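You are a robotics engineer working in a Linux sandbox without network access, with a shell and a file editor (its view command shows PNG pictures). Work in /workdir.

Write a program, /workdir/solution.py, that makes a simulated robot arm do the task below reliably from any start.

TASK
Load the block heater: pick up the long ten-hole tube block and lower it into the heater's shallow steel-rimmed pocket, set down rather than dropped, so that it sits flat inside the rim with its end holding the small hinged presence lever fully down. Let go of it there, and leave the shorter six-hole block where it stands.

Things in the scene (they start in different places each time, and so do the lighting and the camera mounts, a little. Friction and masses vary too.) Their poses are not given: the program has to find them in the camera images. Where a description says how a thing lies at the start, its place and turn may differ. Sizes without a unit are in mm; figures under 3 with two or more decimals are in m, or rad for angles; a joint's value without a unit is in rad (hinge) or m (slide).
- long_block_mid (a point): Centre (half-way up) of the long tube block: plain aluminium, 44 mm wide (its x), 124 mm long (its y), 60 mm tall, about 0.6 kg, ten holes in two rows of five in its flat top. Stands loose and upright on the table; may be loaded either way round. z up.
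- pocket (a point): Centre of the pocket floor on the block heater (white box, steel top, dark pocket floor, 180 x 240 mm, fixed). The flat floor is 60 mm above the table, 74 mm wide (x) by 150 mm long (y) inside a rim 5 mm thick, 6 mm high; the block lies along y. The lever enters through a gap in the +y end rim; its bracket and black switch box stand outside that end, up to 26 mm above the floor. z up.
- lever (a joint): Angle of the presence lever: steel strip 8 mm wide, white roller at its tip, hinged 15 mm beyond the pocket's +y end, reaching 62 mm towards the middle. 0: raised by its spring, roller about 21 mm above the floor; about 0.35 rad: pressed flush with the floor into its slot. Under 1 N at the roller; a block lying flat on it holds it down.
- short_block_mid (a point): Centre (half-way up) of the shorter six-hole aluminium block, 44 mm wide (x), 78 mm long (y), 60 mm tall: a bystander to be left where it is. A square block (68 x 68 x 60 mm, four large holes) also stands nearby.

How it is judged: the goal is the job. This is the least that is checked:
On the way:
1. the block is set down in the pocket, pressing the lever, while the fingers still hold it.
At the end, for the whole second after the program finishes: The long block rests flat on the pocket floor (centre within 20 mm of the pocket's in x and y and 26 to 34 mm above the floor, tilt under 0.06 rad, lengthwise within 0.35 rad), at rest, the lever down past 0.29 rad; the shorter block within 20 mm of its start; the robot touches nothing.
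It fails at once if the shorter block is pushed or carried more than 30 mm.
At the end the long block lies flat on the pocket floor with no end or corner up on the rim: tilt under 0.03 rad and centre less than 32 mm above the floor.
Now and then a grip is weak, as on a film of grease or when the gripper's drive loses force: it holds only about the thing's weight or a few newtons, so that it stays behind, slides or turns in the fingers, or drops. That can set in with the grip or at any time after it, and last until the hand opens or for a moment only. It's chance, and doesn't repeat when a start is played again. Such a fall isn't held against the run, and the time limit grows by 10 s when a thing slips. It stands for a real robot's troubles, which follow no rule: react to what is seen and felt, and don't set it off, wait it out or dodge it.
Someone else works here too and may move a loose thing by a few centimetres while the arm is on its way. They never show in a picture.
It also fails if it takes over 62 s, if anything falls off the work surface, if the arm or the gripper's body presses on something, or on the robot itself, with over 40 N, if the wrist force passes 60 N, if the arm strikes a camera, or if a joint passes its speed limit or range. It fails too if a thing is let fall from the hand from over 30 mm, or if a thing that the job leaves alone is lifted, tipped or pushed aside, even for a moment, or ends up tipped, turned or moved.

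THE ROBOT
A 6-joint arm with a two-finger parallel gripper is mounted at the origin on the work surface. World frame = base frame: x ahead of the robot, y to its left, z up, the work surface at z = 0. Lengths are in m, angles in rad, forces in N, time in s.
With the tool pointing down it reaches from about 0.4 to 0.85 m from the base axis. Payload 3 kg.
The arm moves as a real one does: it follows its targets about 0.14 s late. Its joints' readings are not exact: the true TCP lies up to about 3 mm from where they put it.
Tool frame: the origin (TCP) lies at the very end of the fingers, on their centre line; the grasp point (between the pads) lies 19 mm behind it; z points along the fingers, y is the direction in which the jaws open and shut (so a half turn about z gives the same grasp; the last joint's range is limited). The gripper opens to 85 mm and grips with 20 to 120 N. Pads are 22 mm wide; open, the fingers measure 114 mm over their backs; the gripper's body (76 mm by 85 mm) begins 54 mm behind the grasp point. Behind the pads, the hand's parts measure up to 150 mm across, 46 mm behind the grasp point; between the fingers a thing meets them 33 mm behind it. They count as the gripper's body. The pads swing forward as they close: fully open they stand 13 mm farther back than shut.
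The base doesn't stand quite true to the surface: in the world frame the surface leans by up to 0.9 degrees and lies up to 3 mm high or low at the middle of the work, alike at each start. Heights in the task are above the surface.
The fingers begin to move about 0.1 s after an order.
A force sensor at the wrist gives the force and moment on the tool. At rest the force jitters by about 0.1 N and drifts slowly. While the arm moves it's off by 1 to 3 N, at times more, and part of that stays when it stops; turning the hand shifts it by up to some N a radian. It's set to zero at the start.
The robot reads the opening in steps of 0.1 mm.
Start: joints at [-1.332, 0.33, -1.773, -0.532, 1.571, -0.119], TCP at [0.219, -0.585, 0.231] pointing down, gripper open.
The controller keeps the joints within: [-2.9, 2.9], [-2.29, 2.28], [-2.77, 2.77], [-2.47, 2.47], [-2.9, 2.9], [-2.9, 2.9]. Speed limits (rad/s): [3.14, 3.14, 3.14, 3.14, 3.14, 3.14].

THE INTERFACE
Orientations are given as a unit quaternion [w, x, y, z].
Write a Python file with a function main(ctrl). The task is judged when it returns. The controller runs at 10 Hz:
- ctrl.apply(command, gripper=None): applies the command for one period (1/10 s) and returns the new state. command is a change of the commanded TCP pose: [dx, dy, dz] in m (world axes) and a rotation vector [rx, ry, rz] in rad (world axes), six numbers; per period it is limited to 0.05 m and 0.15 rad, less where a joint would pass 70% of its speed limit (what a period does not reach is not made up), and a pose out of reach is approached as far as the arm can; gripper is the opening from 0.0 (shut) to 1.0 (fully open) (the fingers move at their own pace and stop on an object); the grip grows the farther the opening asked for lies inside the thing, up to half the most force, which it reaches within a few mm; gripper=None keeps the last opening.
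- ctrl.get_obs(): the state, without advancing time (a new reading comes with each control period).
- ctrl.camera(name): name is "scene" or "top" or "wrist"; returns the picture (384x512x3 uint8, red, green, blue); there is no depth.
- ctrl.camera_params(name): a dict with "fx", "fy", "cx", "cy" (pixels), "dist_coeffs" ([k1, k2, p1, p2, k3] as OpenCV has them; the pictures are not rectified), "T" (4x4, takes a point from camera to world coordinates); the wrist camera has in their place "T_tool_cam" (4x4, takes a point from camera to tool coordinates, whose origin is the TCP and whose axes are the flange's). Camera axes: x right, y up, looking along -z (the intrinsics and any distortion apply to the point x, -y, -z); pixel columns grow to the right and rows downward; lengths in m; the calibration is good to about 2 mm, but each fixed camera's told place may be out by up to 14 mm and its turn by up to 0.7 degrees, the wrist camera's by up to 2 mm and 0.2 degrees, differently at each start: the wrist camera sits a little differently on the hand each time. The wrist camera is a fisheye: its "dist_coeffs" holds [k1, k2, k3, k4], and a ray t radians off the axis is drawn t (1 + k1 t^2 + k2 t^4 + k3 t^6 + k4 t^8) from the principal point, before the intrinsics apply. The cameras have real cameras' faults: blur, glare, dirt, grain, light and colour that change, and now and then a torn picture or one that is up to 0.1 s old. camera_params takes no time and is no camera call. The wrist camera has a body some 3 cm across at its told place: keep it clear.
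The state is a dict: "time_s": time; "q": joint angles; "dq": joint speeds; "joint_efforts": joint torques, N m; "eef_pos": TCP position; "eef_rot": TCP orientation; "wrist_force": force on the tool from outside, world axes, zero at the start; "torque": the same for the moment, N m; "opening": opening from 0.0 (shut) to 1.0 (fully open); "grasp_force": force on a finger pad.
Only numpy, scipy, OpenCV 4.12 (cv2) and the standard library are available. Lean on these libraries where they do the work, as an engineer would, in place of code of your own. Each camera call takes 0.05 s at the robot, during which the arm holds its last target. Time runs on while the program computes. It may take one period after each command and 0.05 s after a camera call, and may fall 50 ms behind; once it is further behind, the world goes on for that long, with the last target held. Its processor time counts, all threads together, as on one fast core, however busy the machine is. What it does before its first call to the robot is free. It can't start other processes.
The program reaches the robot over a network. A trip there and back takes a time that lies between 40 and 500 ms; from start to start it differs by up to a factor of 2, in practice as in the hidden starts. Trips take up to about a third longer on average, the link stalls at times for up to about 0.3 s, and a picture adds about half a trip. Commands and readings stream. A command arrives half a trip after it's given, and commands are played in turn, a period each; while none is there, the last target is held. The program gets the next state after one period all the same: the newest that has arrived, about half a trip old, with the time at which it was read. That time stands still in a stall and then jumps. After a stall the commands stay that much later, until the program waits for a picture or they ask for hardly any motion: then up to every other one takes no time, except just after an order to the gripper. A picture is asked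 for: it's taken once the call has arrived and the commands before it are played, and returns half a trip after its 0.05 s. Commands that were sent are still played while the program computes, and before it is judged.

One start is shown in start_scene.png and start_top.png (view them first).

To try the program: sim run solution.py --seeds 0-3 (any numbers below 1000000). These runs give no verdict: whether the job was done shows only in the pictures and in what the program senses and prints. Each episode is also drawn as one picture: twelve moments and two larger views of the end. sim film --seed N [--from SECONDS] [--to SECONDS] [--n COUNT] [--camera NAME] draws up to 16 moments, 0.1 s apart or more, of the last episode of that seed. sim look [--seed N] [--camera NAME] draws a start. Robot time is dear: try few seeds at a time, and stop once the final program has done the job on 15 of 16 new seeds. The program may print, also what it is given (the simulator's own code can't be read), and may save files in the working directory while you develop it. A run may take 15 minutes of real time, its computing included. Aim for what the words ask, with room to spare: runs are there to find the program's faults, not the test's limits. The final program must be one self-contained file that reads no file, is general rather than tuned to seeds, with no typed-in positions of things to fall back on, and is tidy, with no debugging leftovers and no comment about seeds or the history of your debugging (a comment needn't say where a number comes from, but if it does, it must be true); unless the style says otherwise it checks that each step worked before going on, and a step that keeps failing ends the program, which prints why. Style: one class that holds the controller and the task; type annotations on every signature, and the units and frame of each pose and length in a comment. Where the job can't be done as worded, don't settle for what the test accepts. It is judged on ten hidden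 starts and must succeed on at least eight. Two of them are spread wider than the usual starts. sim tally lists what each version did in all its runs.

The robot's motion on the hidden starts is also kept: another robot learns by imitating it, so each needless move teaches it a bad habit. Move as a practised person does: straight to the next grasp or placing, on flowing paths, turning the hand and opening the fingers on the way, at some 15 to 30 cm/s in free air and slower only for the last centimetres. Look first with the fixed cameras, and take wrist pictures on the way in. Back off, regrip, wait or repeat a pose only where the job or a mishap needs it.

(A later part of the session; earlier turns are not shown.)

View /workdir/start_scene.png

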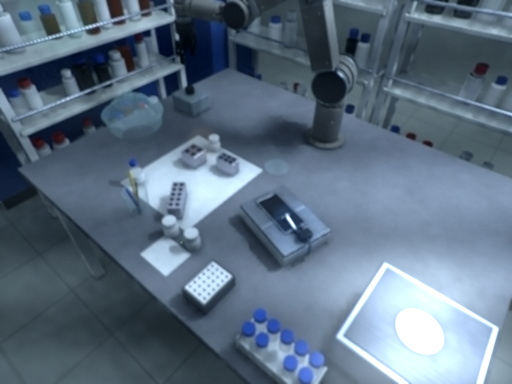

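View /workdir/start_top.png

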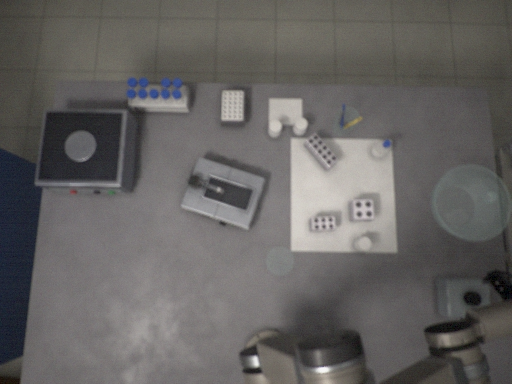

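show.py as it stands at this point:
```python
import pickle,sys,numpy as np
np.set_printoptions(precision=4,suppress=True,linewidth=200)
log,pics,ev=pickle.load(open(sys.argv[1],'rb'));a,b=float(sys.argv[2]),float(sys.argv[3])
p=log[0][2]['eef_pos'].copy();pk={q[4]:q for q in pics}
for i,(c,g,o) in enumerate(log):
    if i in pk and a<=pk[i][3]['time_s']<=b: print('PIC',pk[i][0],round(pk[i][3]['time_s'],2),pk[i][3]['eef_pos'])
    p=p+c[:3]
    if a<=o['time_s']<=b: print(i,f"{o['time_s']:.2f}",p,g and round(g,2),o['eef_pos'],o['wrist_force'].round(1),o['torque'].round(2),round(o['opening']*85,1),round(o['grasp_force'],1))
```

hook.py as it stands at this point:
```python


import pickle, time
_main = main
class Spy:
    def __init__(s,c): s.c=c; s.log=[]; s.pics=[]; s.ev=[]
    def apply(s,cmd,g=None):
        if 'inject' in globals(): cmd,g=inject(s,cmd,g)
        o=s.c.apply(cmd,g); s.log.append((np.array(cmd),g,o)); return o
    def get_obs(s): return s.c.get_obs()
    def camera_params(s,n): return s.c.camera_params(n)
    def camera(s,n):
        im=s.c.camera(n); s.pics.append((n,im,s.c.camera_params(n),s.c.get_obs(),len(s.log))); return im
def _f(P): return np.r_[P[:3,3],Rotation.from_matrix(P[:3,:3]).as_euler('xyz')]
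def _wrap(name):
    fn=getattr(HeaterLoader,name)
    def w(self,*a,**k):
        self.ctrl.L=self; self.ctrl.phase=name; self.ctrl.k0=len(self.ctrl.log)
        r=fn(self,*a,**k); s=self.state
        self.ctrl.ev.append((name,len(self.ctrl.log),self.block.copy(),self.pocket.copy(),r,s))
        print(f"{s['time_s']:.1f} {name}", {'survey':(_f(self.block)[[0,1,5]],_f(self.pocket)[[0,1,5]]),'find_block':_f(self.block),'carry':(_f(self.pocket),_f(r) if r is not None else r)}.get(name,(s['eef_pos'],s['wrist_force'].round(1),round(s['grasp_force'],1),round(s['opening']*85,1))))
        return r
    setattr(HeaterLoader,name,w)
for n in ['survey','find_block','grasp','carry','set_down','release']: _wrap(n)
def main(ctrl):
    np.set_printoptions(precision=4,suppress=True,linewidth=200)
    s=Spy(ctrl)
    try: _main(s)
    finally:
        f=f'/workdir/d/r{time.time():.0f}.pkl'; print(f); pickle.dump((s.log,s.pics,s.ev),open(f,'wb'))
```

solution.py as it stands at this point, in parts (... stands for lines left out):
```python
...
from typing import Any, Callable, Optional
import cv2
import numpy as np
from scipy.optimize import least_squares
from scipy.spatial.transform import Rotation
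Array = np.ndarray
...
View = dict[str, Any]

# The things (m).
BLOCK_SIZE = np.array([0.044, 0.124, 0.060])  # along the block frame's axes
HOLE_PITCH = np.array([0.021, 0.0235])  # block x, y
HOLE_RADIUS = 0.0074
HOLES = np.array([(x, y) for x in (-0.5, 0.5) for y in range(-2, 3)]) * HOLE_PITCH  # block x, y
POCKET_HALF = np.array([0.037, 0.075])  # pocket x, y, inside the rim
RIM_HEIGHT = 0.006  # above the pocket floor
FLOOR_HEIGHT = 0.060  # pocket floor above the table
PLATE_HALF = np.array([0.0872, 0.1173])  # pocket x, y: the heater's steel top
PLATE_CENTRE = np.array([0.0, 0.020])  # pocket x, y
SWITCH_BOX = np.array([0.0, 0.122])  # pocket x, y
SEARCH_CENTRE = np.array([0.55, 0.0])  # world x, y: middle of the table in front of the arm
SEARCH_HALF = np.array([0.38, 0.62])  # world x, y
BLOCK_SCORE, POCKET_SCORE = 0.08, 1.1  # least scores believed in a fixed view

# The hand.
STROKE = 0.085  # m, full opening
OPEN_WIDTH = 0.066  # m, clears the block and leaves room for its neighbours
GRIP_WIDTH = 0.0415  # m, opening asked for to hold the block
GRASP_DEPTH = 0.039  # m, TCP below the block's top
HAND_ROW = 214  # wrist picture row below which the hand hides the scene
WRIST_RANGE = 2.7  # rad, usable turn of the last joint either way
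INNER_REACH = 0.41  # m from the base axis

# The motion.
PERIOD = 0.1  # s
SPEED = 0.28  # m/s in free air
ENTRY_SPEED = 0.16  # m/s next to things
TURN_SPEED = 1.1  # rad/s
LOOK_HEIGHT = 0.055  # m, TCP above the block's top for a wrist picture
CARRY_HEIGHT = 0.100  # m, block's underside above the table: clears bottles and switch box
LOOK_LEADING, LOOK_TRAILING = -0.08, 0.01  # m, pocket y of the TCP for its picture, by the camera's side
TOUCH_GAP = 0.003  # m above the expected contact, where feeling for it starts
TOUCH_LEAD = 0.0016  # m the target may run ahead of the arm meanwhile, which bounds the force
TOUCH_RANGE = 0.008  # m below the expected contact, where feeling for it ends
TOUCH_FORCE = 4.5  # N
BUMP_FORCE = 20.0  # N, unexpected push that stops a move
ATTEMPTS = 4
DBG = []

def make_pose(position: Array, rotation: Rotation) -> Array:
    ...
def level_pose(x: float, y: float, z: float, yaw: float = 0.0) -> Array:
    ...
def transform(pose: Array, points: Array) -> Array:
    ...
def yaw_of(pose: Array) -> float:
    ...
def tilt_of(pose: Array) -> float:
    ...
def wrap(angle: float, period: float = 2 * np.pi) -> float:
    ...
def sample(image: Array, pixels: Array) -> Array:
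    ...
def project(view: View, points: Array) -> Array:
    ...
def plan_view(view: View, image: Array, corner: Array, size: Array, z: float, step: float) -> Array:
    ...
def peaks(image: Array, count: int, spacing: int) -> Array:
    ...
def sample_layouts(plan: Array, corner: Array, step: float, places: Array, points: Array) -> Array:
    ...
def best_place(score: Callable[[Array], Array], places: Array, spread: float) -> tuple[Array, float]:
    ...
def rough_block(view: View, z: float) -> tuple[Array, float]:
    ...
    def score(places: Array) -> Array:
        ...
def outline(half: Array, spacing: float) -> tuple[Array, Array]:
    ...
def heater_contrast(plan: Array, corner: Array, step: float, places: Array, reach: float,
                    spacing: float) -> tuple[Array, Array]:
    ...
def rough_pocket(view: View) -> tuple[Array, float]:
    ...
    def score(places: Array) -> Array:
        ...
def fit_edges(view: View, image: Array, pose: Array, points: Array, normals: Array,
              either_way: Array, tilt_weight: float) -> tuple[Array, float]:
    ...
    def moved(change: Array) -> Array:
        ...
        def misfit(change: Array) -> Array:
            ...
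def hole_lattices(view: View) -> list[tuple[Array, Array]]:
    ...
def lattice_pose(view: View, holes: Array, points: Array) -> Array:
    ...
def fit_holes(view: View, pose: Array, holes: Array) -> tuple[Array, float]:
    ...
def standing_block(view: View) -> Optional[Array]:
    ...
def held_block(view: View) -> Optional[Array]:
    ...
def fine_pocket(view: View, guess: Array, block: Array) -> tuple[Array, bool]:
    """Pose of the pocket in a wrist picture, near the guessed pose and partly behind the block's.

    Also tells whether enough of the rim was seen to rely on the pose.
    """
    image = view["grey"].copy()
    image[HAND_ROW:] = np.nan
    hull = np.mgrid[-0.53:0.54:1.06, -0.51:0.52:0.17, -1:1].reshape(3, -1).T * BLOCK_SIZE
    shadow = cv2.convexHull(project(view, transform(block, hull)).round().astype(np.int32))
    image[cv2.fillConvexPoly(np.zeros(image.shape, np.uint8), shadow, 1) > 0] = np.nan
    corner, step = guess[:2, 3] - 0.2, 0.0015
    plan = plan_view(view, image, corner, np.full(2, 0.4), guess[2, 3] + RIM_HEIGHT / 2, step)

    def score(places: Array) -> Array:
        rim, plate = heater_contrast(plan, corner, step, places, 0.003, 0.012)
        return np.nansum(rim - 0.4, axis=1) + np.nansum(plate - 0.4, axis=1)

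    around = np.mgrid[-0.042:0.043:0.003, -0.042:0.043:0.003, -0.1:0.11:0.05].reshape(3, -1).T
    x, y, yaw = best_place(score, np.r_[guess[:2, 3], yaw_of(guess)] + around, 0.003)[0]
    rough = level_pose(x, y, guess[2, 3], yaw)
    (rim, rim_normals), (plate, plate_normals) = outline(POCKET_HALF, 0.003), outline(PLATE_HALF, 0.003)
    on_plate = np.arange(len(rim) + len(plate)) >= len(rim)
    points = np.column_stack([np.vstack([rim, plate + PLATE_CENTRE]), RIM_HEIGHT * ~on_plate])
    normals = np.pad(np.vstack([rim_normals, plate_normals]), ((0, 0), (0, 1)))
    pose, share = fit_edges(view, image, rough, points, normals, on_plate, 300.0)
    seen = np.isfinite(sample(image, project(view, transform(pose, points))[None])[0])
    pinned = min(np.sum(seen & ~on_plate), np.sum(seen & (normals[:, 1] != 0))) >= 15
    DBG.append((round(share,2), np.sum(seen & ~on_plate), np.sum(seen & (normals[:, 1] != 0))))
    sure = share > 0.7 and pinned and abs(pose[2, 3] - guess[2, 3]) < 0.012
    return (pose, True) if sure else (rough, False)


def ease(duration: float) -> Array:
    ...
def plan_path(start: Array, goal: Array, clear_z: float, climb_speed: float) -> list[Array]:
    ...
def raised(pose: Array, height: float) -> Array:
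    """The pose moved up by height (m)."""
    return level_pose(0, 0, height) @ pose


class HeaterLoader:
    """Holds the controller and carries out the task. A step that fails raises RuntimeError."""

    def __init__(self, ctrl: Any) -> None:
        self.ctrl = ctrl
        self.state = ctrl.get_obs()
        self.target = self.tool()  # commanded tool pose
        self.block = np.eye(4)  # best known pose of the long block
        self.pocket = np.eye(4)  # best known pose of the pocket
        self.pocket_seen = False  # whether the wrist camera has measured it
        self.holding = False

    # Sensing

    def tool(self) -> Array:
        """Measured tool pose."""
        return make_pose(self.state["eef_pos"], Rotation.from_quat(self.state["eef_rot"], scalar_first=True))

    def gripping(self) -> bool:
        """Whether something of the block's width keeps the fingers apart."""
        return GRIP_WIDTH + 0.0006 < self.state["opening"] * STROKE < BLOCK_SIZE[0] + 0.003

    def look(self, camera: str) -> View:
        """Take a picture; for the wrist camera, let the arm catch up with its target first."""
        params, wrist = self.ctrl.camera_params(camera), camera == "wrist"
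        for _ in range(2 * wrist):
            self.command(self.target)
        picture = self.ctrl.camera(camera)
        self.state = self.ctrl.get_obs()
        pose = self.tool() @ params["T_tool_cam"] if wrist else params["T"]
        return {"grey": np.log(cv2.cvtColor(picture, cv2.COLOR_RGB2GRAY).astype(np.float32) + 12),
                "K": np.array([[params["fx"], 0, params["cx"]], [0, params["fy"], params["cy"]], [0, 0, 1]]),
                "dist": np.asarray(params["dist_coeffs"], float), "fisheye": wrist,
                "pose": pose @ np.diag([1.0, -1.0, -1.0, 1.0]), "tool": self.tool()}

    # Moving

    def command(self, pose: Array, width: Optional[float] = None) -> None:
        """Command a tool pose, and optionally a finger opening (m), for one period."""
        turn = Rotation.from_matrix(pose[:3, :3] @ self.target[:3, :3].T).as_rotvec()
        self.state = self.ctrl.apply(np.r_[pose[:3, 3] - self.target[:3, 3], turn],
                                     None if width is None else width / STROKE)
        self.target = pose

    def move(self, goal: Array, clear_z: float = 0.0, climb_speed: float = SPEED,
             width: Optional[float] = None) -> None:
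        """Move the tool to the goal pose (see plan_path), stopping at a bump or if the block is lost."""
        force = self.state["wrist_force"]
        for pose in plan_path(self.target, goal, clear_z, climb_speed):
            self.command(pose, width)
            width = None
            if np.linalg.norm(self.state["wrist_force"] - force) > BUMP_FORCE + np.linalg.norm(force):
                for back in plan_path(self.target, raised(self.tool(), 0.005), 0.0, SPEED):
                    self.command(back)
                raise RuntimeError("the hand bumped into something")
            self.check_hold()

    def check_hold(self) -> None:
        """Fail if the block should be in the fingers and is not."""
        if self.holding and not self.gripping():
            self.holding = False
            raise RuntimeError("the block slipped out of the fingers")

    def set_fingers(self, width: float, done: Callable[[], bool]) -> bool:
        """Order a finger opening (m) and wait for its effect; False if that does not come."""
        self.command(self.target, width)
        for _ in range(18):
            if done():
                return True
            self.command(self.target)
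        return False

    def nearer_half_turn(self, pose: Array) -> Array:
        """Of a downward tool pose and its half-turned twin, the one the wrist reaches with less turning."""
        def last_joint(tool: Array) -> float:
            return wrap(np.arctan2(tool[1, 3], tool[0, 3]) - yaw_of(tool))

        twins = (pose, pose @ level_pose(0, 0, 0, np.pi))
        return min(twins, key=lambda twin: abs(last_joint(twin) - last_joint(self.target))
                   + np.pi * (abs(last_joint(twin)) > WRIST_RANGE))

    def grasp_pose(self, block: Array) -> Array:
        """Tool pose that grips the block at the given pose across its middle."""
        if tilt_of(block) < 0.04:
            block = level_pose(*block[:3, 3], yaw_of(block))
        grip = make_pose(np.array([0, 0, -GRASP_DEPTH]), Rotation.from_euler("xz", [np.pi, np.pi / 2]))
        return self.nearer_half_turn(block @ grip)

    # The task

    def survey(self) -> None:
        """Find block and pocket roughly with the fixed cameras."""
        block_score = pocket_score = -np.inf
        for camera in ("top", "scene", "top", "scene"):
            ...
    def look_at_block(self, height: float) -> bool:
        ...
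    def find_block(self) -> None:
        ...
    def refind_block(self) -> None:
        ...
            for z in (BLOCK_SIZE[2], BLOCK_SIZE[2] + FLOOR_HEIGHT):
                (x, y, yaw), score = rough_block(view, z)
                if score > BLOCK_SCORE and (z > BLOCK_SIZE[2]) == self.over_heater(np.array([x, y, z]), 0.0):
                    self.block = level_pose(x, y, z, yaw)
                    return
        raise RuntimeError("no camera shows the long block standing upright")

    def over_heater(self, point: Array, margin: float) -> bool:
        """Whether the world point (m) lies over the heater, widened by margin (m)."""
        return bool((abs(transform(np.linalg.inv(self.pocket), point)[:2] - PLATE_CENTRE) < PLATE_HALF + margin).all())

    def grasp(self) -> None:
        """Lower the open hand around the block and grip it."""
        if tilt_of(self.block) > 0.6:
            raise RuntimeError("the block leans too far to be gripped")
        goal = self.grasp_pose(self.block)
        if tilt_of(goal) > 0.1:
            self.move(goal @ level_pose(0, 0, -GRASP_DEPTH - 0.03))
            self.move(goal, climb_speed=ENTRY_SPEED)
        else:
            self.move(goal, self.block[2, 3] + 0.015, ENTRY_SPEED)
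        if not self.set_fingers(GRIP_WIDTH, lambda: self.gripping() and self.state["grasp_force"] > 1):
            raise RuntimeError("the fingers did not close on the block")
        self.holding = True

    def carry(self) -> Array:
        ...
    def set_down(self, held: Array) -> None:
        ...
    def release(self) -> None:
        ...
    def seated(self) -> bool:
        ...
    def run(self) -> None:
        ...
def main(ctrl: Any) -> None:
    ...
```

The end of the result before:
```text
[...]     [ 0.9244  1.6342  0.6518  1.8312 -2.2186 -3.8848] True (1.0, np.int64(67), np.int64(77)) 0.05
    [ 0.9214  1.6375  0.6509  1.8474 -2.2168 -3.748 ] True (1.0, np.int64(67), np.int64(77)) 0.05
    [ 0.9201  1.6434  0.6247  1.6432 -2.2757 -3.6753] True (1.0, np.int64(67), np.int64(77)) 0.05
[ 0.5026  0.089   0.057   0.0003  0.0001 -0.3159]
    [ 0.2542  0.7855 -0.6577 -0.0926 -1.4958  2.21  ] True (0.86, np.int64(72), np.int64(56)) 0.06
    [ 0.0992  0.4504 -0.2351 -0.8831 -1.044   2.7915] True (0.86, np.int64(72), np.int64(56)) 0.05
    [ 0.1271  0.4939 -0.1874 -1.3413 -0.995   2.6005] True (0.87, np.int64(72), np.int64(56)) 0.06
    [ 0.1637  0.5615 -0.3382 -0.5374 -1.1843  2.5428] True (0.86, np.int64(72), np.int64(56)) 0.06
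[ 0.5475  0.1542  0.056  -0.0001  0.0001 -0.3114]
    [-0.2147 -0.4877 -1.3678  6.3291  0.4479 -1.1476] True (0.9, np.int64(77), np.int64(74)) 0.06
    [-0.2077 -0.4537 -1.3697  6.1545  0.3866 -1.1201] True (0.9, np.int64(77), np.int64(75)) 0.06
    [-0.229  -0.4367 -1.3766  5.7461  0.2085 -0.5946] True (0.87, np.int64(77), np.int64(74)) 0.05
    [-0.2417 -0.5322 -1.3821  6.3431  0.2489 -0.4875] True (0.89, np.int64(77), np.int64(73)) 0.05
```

```bash
cd /workdir; python3 - <<'E'
s=open('solution.py').read()
def rep(a,b):
    global s
    assert s.count(a)==1,(s.count(a),a); s=s.replace(a,b)
def between(a,b,new):
    global s
    i=s.index(a); j=s.index(b,i); s=s[:i]+new+s[j:]
rep("DBG = []\n","")
between("    DBG.append","    sure =","")
rep("sure = share > 0.7","sure = share > 0.6")
rep("TOUCH_GAP = 0.003 ","TOUCH_GAP = 0.001 ")
rep("TOUCH_LEAD = 0.0016","TOUCH_LEAD = 0.0022")
rep("INNER_REACH = 0.41","FIRM_GRIP = 25.0  # N on a pad\nINNER_REACH = 0.41")
rep("SEARCH_CENTRE = np","TABLE_SLOPE = np.array([0.0, 0.007])  # rise per m of world x, y, as the base stands\nSEARCH_CENTRE = np")
between("        self.pocket_seen = False","    # Sensing","""        self.held: Optional[Array] = None  # the block's pose in the tool frame, while it is gripped
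        self.table_point: Optional[Array] = None  # world point on the table, under the block's first place

""")
between("    def gripping","    def look(",'''    def width(self) -> float:
        """Measured finger opening (m)."""
        return self.state["opening"] * STROKE

    def table_z(self, point: Array) -> float:
        """World z (m) of the table under a world point (m)."""
        return self.table_point[2] + TABLE_SLOPE @ (point - self.table_point)[:2]

    def over_heater(self, point: Array, margin: float) -> bool:
        """Whether the world point (m) lies over the heater, widened by margin (m)."""
        local = transform(np.linalg.inv(self.pocket), point)[:2]
        return bool((abs(local - PLATE_CENTRE) < PLATE_HALF + margin).all())

''')
between("    def over_heater(self, point: Array, margin: float) -> bool:\n        \"\"\"Whether the world point (m) lies over the heater, widened by margin (m).\"\"\"\n        return bool((abs(transform","    def grasp(self)","")
between("    def check_hold","    # The task",'''    def check_hold(self, seems_empty: bool = False) -> None:
        """Keep track of the block while it is gripped, and fail if it has left the fingers."""
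        if self.held is None:
            return
        if self.state["grasp_force"] > 2 or not (seems_empty or self.width() < GRIP_WIDTH + 0.0006):
            self.block = self.tool() @ self.held
            return
        self.held = None
        self.block[2, 3] = BLOCK_SIZE[2] + FLOOR_HEIGHT * self.over_heater(self.block[:3, 3], 0.03)
        raise RuntimeError("the block slipped out of the fingers")

    def set_fingers(self, width: float, done: Callable[[], bool]) -> bool:
        """Order a finger opening (m) and wait for its effect; False if that does not come."""
        deadline = self.state["time_s"] + 1.8
        self.command(self.target, width)
        while not done() and self.state["time_s"] < deadline:
            self.command(self.target)
        return done()

    def grasp_pose(self, block: Array) -> Array:
        """Tool pose that grips a block at the given pose across its middle, with the least turning."""
        if tilt_of(block) < 0.04:
            block = level_pose(*block[:3, 3], yaw_of(block))

        def effort(tool: Array) -> float:
            turn = wrap(yaw_of(tool) - yaw_of(self.target))
            last_joint = wrap(np.arctan2(self.target[1, 3], self.target[0, 3]) - yaw_of(self.target))
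            last_joint += np.arctan2(tool[1, 3], tool[0, 3]) - np.arctan2(self.target[1, 3], self.target[0, 3]) - turn
            return abs(turn) + np.pi * (abs(last_joint) > WRIST_RANGE)

        return min(block @ GRIP, block @ level_pose(0, 0, 0, np.pi) @ GRIP, key=effort)

''')
between("    def grasp(self)","def main(",'''    def correct_survey(self, error: Array) -> None:
        """Use the first wrist measurement of the block, error (m, world) from the survey's, for the heater."""
        self.table_point = self.block[:3, 3] - [0, 0, BLOCK_SIZE[2]]
        if np.linalg.norm(error[:2]) < 0.03:  # half of it is put down to the camera: the block may have been moved
            self.pocket[:2, 3] += error[:2] / 2
        self.pocket[2, 3] = self.table_z(self.pocket[:3, 3]) + FLOOR_HEIGHT

    def grasp(self) -> None:
        """Lower the open hand around the block and grip it firmly."""
        if tilt_of(self.block) > 0.6:
            raise RuntimeError("the block leans too far to be gripped")
        goal = self.grasp_pose(self.block)
        if tilt_of(goal) > 0.1:
            self.move(goal @ level_pose(0, 0, -GRASP_DEPTH - 0.03))
            self.move(goal, climb_speed=ENTRY_SPEED)
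        else:
            self.move(goal, self.block[2, 3] + 0.015, ENTRY_SPEED)
        for _ in range(2):
            if self.set_fingers(GRIP_WIDTH, lambda: self.state["grasp_force"] > FIRM_GRIP and self.width() < 0.047):
                self.held = np.linalg.inv(GRIP)
                return
            self.release()
        raise RuntimeError("the fingers did not get a firm grip on the block")

    def look_at_held(self) -> tuple[View, float]:
        """Measure how the block sits in the hand; returns the view and how far (m) the block has shifted."""
        for _ in range(3):
            view = self.look("wrist")
            held = held_block(view)
            self.check_hold(seems_empty=held is None)
            if held is not None:
                shift = np.linalg.norm(transform(held, CORNERS) - transform(self.held, CORNERS), axis=1).max()
                self.held = held
                return view, float(shift)
        raise RuntimeError("the wrist camera does not show the block in the hand")

    def seat_pose(self) -> Array:
        """Tool pose in which the held block stands in the middle of the pocket."""
        seat = level_pose(*self.pocket[:3, 3], yaw_of(self.pocket)) @ level_pose(0, 0, BLOCK_SIZE[2])
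        held = self.held
        if tilt_of(held) < 0.03:
            held = make_pose(held[:3, 3], Rotation.from_euler("xz", [np.pi, yaw_of(held)]))
        return self.grasp_pose(seat) @ np.linalg.inv(held @ GRIP)

    def carry(self) -> float:
        """Carry the block over the heater and measure the pocket; returns how far (m) the block has slipped."""
        goal = raised(self.seat_pose(), CARRY_HEIGHT - FLOOR_HEIGHT)
        leading = goal[:3, 0] @ self.pocket[:3, 1] > 0
        goal[:3, 3] += self.pocket[:3, 1] * (LOOK_LEADING if leading else LOOK_TRAILING)
        self.move(goal, min(self.target[2, 3] + BLOCK_SIZE[2], goal[2, 3] - 0.01))
        view, slip = self.look_at_held()
        self.pocket, sure = fine_pocket(view, self.pocket, view["tool"] @ self.held)
        if not sure:
            raise RuntimeError("the wrist camera does not show the pocket clearly")
        self.pocket[2, 3] = max(self.pocket[2, 3], self.table_z(self.pocket[:3, 3]) + FLOOR_HEIGHT)
        return slip

    def set_down(self, slip: float) -> None:
        """Lower the block, which has slipped by slip (m) so far, until it bears on the pocket floor."""
        unloaded = self.state["wrist_force"][2]
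        contact = self.seat_pose()
        if slip > SLIP_LIMIT:  # it may be sliding still: look again on the way down
            self.move(raised(contact, 0.015), contact[2, 3] + LEVER_CLEARANCE, ENTRY_SPEED)
            self.look_at_held()
            contact = self.seat_pose()
        self.move(raised(contact, TOUCH_GAP), min(contact[2, 3] + LEVER_CLEARANCE, self.target[2, 3]), ENTRY_SPEED)
        while self.state["wrist_force"][2] - unloaded < TOUCH_FORCE or self.tool()[2, 3] > contact[2, 3] + 0.012:
            if self.target[2, 3] < contact[2, 3] - TOUCH_RANGE:
                raise RuntimeError("the block did not meet the pocket floor")
            slack = self.target[2, 3] - self.tool()[2, 3] + TOUCH_LEAD
            self.command(raised(self.target, -np.clip(slack, 0.00015, 0.0006)))
            self.check_hold()

    def release(self) -> None:
        """Open the fingers."""
        self.held = None
        if not self.set_fingers(OPEN_WIDTH, lambda: self.width() > BLOCK_SIZE[0] + 0.004):
            raise RuntimeError("the fingers did not open")

    def seated(self) -> bool:
        """Whether the block, as last measured, stands flat on the floor with all corners inside the rim."""
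        block = np.linalg.inv(self.pocket) @ self.block
        inside = (abs(transform(block, CORNERS)[:, :2]) < POCKET_HALF - 0.002).all()
        return bool(inside and tilt_of(block) < 0.06 and abs(block[2, 3] - BLOCK_SIZE[2]) < 0.008)

    def run(self) -> None:
        """Do the task, going on from wherever the block is after a mishap."""
        self.survey()
        surveyed = self.block[:3, 3].copy()
        self.find_block()
        self.correct_survey(self.block[:3, 3] - surveyed)
        located = True
        for _ in range(ATTEMPTS):
            try:
                if self.held is None:
                    if not located:
                        self.find_block()
                    located = False
                    self.grasp()
                self.set_down(self.carry())
                self.release()
                self.find_block()
                if self.seated():
                    print("The long block sits in the pocket.")
                    return
                located = True
                print("Setback: the block is not flat inside the rim.")
            except RuntimeError as why:
                print(f"Setback: {why}.")
        raise RuntimeError(f"the block was not loaded in {ATTEMPTS} attempts")


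''')
rep("POCKET_HALF = np","CORNERS = np.mgrid[-0.5:1, -0.5:1, -1:0].reshape(3, -1).T * BLOCK_SIZE  # of its underside, block frame\nPOCKET_HALF = np")
rep("HAND_ROW = 214","GRIP = np.array([[0, 1, 0, 0], [1, 0, 0, 0], [0, 0, -1, -GRASP_DEPTH], [0, 0, 0, 1]])  # tool pose, block frame\nSLIP_LIMIT = 0.005  # m of a corner from where it was gripped\nHAND_ROW = 214")
rep("TOUCH_GAP = 0.001 ","LEVER_CLEARANCE = 0.028  # m above the floor, below which the block only goes straight down\nTOUCH_GAP = 0.001 ")
open('solution.py','w').write(s)
h=open('hook.py').read()
h=h.replace("'carry':(_f(self.pocket),_f(r) if r is not None else r)","'carry':(_f(self.pocket),self.held is not None and _f(self.held),r)")
h=h.replace("def main(ctrl):","""_fp=fine_pocket
def fine_pocket(v,g,b):
    r=_fp(v,g,b); print('   guess',_f(g)[[0,1,2,5]],'vision',_f(r[0])[[0,1,2,5]],r[1]); return r
def main(ctrl):""")
open('hook.py','w').write(h)
E
cat solution.py hook.py > dev.py; sim run dev.py --seeds 5-8
```

```text
seed 5: ran (17.02 s, 0.05 s of it while the program computed)
  peaks (forces smoothed over 0.04 s; joint_speed as a share of its limit): {'wrist_N': 8.54, 'joint_speed': 0.26}
  printed:
    0.2 survey (array([ 0.6533, -0.1535, -1.6395]), array([ 0.4855,  0.172 , -0.1723]))
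    3.6 find_block [ 0.6612 -0.1531  0.0528  0.0103 -0.0034  1.5193]
    5.1 grasp (array([ 0.6614, -0.1534,  0.0148]), array([-12.3,  -4.7,  30.3]), 38.5, 43.4)
    Setback: the wrist camera does not show the block in the hand.
    Setback: the wrist camera does not show the block in the hand.
    Setback: the wrist camera does not show the block in the hand.
    Setback: the wrist camera does not show the block in the hand.
    Stopped: the block was not loaded in 4 attempts.
    /workdir/d/r1799218080.pkl
seed 6: ran (13.92 s, 0.16 s of it while the program computed)
  peaks (forces smoothed over 0.04 s; joint_speed as a share of its limit): {'wrist_N': 12.65, 'joint_speed': 0.27}
  printed:
    0.3 survey (array([ 0.5829, -0.0777, -2.7227]), array([ 0.611,  0.237, -0.072]))
    3.8 find_block [ 0.5861 -0.073   0.0555 -0.0139 -0.0104 -2.724 ]
    5.5 grasp (array([ 0.5868, -0.0736,  0.0178]), array([-1.5,  0.9,  2.4]), 64.0, 43.2)
       guess [ 0.6126  0.2393  0.0577 -0.072 ] vision [ 0.6135  0.242   0.0593 -0.098 ] True
    8.2 carry (array([ 0.6135,  0.242 ,  0.0593,  0.0013,  0.0009, -0.098 ]), array([ 0.0003,  0.0016, -0.0396, -3.1357, -0.0055,  1.5721]), 0.0018565679589312367)
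    10.2 set_down (array([0.6155, 0.242 , 0.0801]), array([-1. , -0.6, -0.3]), 63.3, 43.2)
    10.8 release (array([0.6158, 0.2421, 0.0792]), array([-0.2, -0.3,  0.2]), 0.0, 58.7)
    12.5 find_block [ 0.6153  0.2425  0.1208 -0.0058 -0.0043  3.0471]
    The long block sits in the pocket.
    /workdir/d/r1799218072.pkl
seed 7: ran (12.28 s, 0.05 s of it while the program computed)
  peaks (forces smoothed over 0.04 s; joint_speed as a share of its limit): {'wrist_N': 10.66, 'joint_speed': 0.47}
  printed:
    0.2 survey (array([ 0.5032, -0.2634,  1.2674]), array([ 0.593 ,  0.129 , -0.2203]))
    2.9 find_block [ 0.5006 -0.2633  0.0535  0.0112  0.0018  1.2693]
    4.5 grasp (array([ 0.5017, -0.2628,  0.0158]), array([-0.2, -1.4, 13.4]), 62.7, 43.2)
       guess [ 0.5917  0.1291  0.0563 -0.2203] vision [ 0.5904  0.1336  0.0565 -0.2122] True
    7.3 carry (array([ 0.5904,  0.1336,  0.0565,  0.0011,  0.001 , -0.2122]), array([-0.0009,  0.0005, -0.039 ,  3.1347,  0.0001,  1.5739]), 0.0015979940044449107)
    8.9 set_down (array([0.5911, 0.1324, 0.0792]), array([-0.7, -0.7, -1.7]), 62.5, 43.2)
    9.3 release (array([0.5914, 0.1324, 0.0784]), array([-0.2, -0.3, -0. ]), 0.0, 55.1)
    10.9 find_block [ 0.5918  0.1337  0.1176  0.0169  0.0021 -0.2147]
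    The long block sits in the pocket.
    /workdir/d/r1799218070.pkl
seed 8: ran (13.47 s, 0.2 s of it while the program computed)
  peaks (forces smoothed over 0.04 s; joint_speed as a share of its limit): {'wrist_N': 14.38, 'joint_speed': 0.31}; upsets: ['long_block was moved 16 mm at 3.3 s']
  printed:
    0.3 survey (array([ 0.6658, -0.0494, -2.2966]), array([0.485 , 0.229 , 0.2203]))
    4.0 find_block [ 0.6753 -0.0227  0.0543 -0.0161 -0.0213 -2.2957]
    5.6 grasp (array([ 0.6755, -0.023 ,  0.0163]), array([-2.8, 12.6, 22.4]), 38.4, 43.4)
       guess [0.4898 0.2424 0.0562 0.2203] vision [0.4826 0.241  0.0576 0.2366] True
    8.2 carry (array([0.4826, 0.241 , 0.0576, 0.0009, 0.0012, 0.2366]), array([ 0.0002,  0.0003, -0.0402,  3.1326,  0.0064,  1.5715]), 0.001993591129894741)
    10.1 set_down (array([0.483 , 0.241 , 0.0783]), array([-0.8, -0.1, -0.5]), 62.8, 43.2)
    10.5 release (array([0.4836, 0.2412, 0.0778]), array([-0.4,  0.3, -0.4]), 0.0, 49.1)
    12.1 find_block [ 0.4841  0.241   0.1188 -0.0132 -0.0144 -2.9057]
    The long block sits in the pocket.
    /workdir/d/r1799218072.pkl
seed 5 drawn, picture: /workdir/pics/film_10_5.png
seed 6 drawn, picture: /workdir/pics/film_10_6.png
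seed 7 drawn, picture: /workdir/pics/film_10_7.png
seed 8 drawn, picture: /workdir/pics/film_10_8.png
4 run
```

```bash
cd /workdir; python3 show.py d/r1799218080.pkl 4.4 9; cat > mont.py <<'E'
import pickle,sys,cv2,numpy as np
I=[]
for fn in sys.argv[1:]:
    I+=[p[1] for p in pickle.load(open(fn,'rb'))[1] if p[0]=='wrist'][:6]
I+=[I[0]*0]*(-len(I)%3)
cv2.imwrite('m.png',np.vstack([np.hstack(I[i:i+3]) for i in range(0,len(I),3)])[...,::-1])
E
python3 mont.py d/r1799218080.pkl d/r1799218070.pkl d/r1799218072.pkl; sed -i "s/{time.time():.0f}/{int(time.time()*100)%10**7}/" hook.py
```

View /workdir/m.png

```text
37 4.46 [ 0.6611 -0.1531  0.0198] None [ 0.6612 -0.1535  0.0648] [0.  0.5 0.7] [-0.01  0.03  0.02] 66.0 0.0
38 4.56 [ 0.6611 -0.1531  0.015 ] None [ 0.6617 -0.1536  0.0508] [-0.4 -0.5  0.1] [-0.05  0.02  0.03] 66.0 0.0
39 4.66 [ 0.6611 -0.1531  0.0138] None [ 0.6614 -0.1535  0.0371] [ 0.4 -0.6 -0.6] [-0.05 -0.    0.02] 66.0 0.0
40 4.76 [ 0.6611 -0.1531  0.0138] 0.49 [ 0.6608 -0.1533  0.0256] [-0.4  0.1 -0.3] [-0.06 -0.    0.01] 66.0 0.0
41 4.84 [ 0.6611 -0.1531  0.0138] None [ 0.6603 -0.1531  0.0191] [-1.1 -0.1 -0.6] [-0.03  0.04  0.02] 66.0 0.0
42 4.95 [ 0.6611 -0.1531  0.0138] None [ 0.6609 -0.1533  0.0156] [-0.6 -0.4 -0.1] [-0.03  0.03  0.02] 66.0 0.0
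43 5.06 [ 0.6611 -0.1531  0.0138] None [ 0.6611 -0.1534  0.0147] [-0.3 -0.3  0.2] [-0.02  0.03  0.02] 55.4 0.0
44 5.14 [ 0.6611 -0.1531  0.0138] None [ 0.6614 -0.1534  0.0148] [-12.3  -4.7  30.3] [-0.19  2.09  0.05] 43.4 38.5
45 5.25 [ 0.6611 -0.1531  0.0159] None [ 0.6615 -0.1537  0.0149] [-0.9 -1.   3. ] [0.07 0.24 0.03] 43.2 64.0
46 5.36 [ 0.6611 -0.1531  0.0244] None [ 0.6615 -0.1537  0.0149] [-0.9 -1.1  3. ] [0.03 0.24 0.05] 43.2 64.0
47 5.46 [ 0.6611 -0.1531  0.0415] None [ 0.6615 -0.1537  0.0149] [-0.9 -1.1  2.9] [0.04 0.25 0.05] 43.2 64.0
48 5.56 [ 0.6611 -0.1531  0.0649] None [ 0.6615 -0.1537  0.0149] [-0.8 -1.2  3. ] [0.04 0.24 0.04] 43.2 64.0
49 5.66 [ 0.66   -0.1517  0.0884] None [ 0.6612 -0.1536  0.0187] [-1.2 -0.8 -8.7] [-0.03  0.05  0.04] 43.2 63.1
50 5.76 [ 0.6556 -0.1458  0.1054] None [ 0.6624 -0.154   0.0333] [-0.4 -0.4 -6.8] [-0.06 -0.01  0.04] 43.2 63.1
51 5.85 [ 0.6468 -0.1341  0.1139] None [ 0.6629 -0.1542  0.0516] [ 0.7 -1.3 -5. ] [-0.05 -0.02  0.03] 43.2 63.1
52 5.96 [ 0.6346 -0.1179  0.1161] None [ 0.6627 -0.1532  0.0759] [-0.9 -1.2 -5.3] [-0.06  0.03  0.02] 43.2 63.1
53 6.06 [ 0.6214 -0.1003  0.1161] None [ 0.6604 -0.1492  0.0962] [ 0.6 -2.1 -4.5] [-0.16 -0.08  0.03] 43.2 63.0
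54 6.14 [ 0.6081 -0.0827  0.1161] None [ 0.655  -0.142   0.1072] [ 0.4 -1.2 -5.1] [-0.15 -0.06  0.02] 43.2 63.1
55 6.25 [ 0.5949 -0.0651  0.1161] None [ 0.6431 -0.1274  0.1131] [-0.1 -1.3 -5.2] [-0.11 -0.06  0.03] 43.2 63.1
56 6.35 [ 0.5816 -0.0475  0.1161] None [ 0.6302 -0.1109  0.1142] [ 0.2 -1.7 -6.6] [-0.08 -0.02  0.03] 43.2 63.2
57 6.44 [ 0.5684 -0.0299  0.1161] None [ 0.6185 -0.0951  0.1148] [ 0.5 -0.5 -6.6] [-0.05 -0.01  0.03] 43.2 63.2
58 6.56 [ 0.5552 -0.0123  0.1161] None [ 0.6032 -0.0747  0.1151] [ 0.3 -2.2 -6.6] [-0.05 -0.    0.05] 43.2 63.2
59 6.64 [0.5419 0.0053 0.1161] None [ 0.5922 -0.06    0.1152] [ 0.8 -0.3 -5.3] [-0.07  0.    0.05] 43.2 63.3
60 6.76 [0.5287 0.023  0.1161] None [ 0.5768 -0.0395  0.1153] [-0.7 -2.8 -6.1] [-0.07 -0.03  0.05] 43.2 63.3
61 6.86 [0.5154 0.0406 0.1161] None [ 0.5636 -0.0219  0.1153] [ 0.4  0.  -7.4] [-0.06 -0.01  0.06] 43.2 63.2
62 6.95 [0.5022 0.0582 0.1161] None [ 0.5515 -0.0057  0.1154] [ 0.4 -0.7 -7.4] [-0.06 -0.02  0.06] 43.2 63.2
63 7.05 [0.49   0.0743 0.1161] None [0.5383 0.0119 0.1155] [ 0.3 -1.  -5.7] [-0.07 -0.02  0.05] 43.2 63.2
64 7.15 [0.4812 0.0861 0.1161] None [0.5251 0.0296 0.1155] [-1.4 -1.2 -5.6] [-0.06 -0.02  0.07] 43.2 63.2
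65 7.26 [0.4768 0.0919 0.1161] None [0.5108 0.0486 0.1155] [ 0.2 -2.3 -5.4] [-0.06 -0.    0.06] 43.2 63.2
66 7.34 [0.4757 0.0934 0.1161] None [0.5004 0.0625 0.1156] [-0.9 -1.1 -5.3] [-0.05  0.01  0.07] 43.2 63.2
67 7.45 [0.4757 0.0934 0.1161] None [0.4889 0.0777 0.1156] [-0.4 -1.4 -5.9] [0.02 0.05 0.06] 43.2 63.2
68 7.55 [0.4757 0.0934 0.1161] None [0.482  0.0867 0.1156] [-1.  -0.8 -5.8] [0.03 0.02 0.07] 43.2 63.2
PIC wrist 7.92 [0.476  0.0929 0.1165]
69 8.03 [0.4757 0.0934 0.1161] None [0.4759 0.0929 0.1166] [ 0.4 -1.3 -6. ] [-0.06 -0.01  0.05] 43.2 63.2
70 8.12 [0.4757 0.0934 0.1161] None [0.4758 0.0929 0.1166] [ 0.3 -1.4 -6.2] [-0.07 -0.02  0.07] 43.2 63.2
PIC wrist 8.48 [0.4757 0.093  0.1166]
71 8.59 [0.4757 0.0934 0.1161] None [0.4757 0.0932 0.1166] [ 0.3 -0.9 -6. ] [-0.03 -0.01  0.06] 43.2 63.2
72 8.68 [0.4757 0.0934 0.1161] None [0.4757 0.0933 0.1167] [ 0.3 -1.4 -6.1] [-0.06 -0.02  0.06] 43.2 63.2
```

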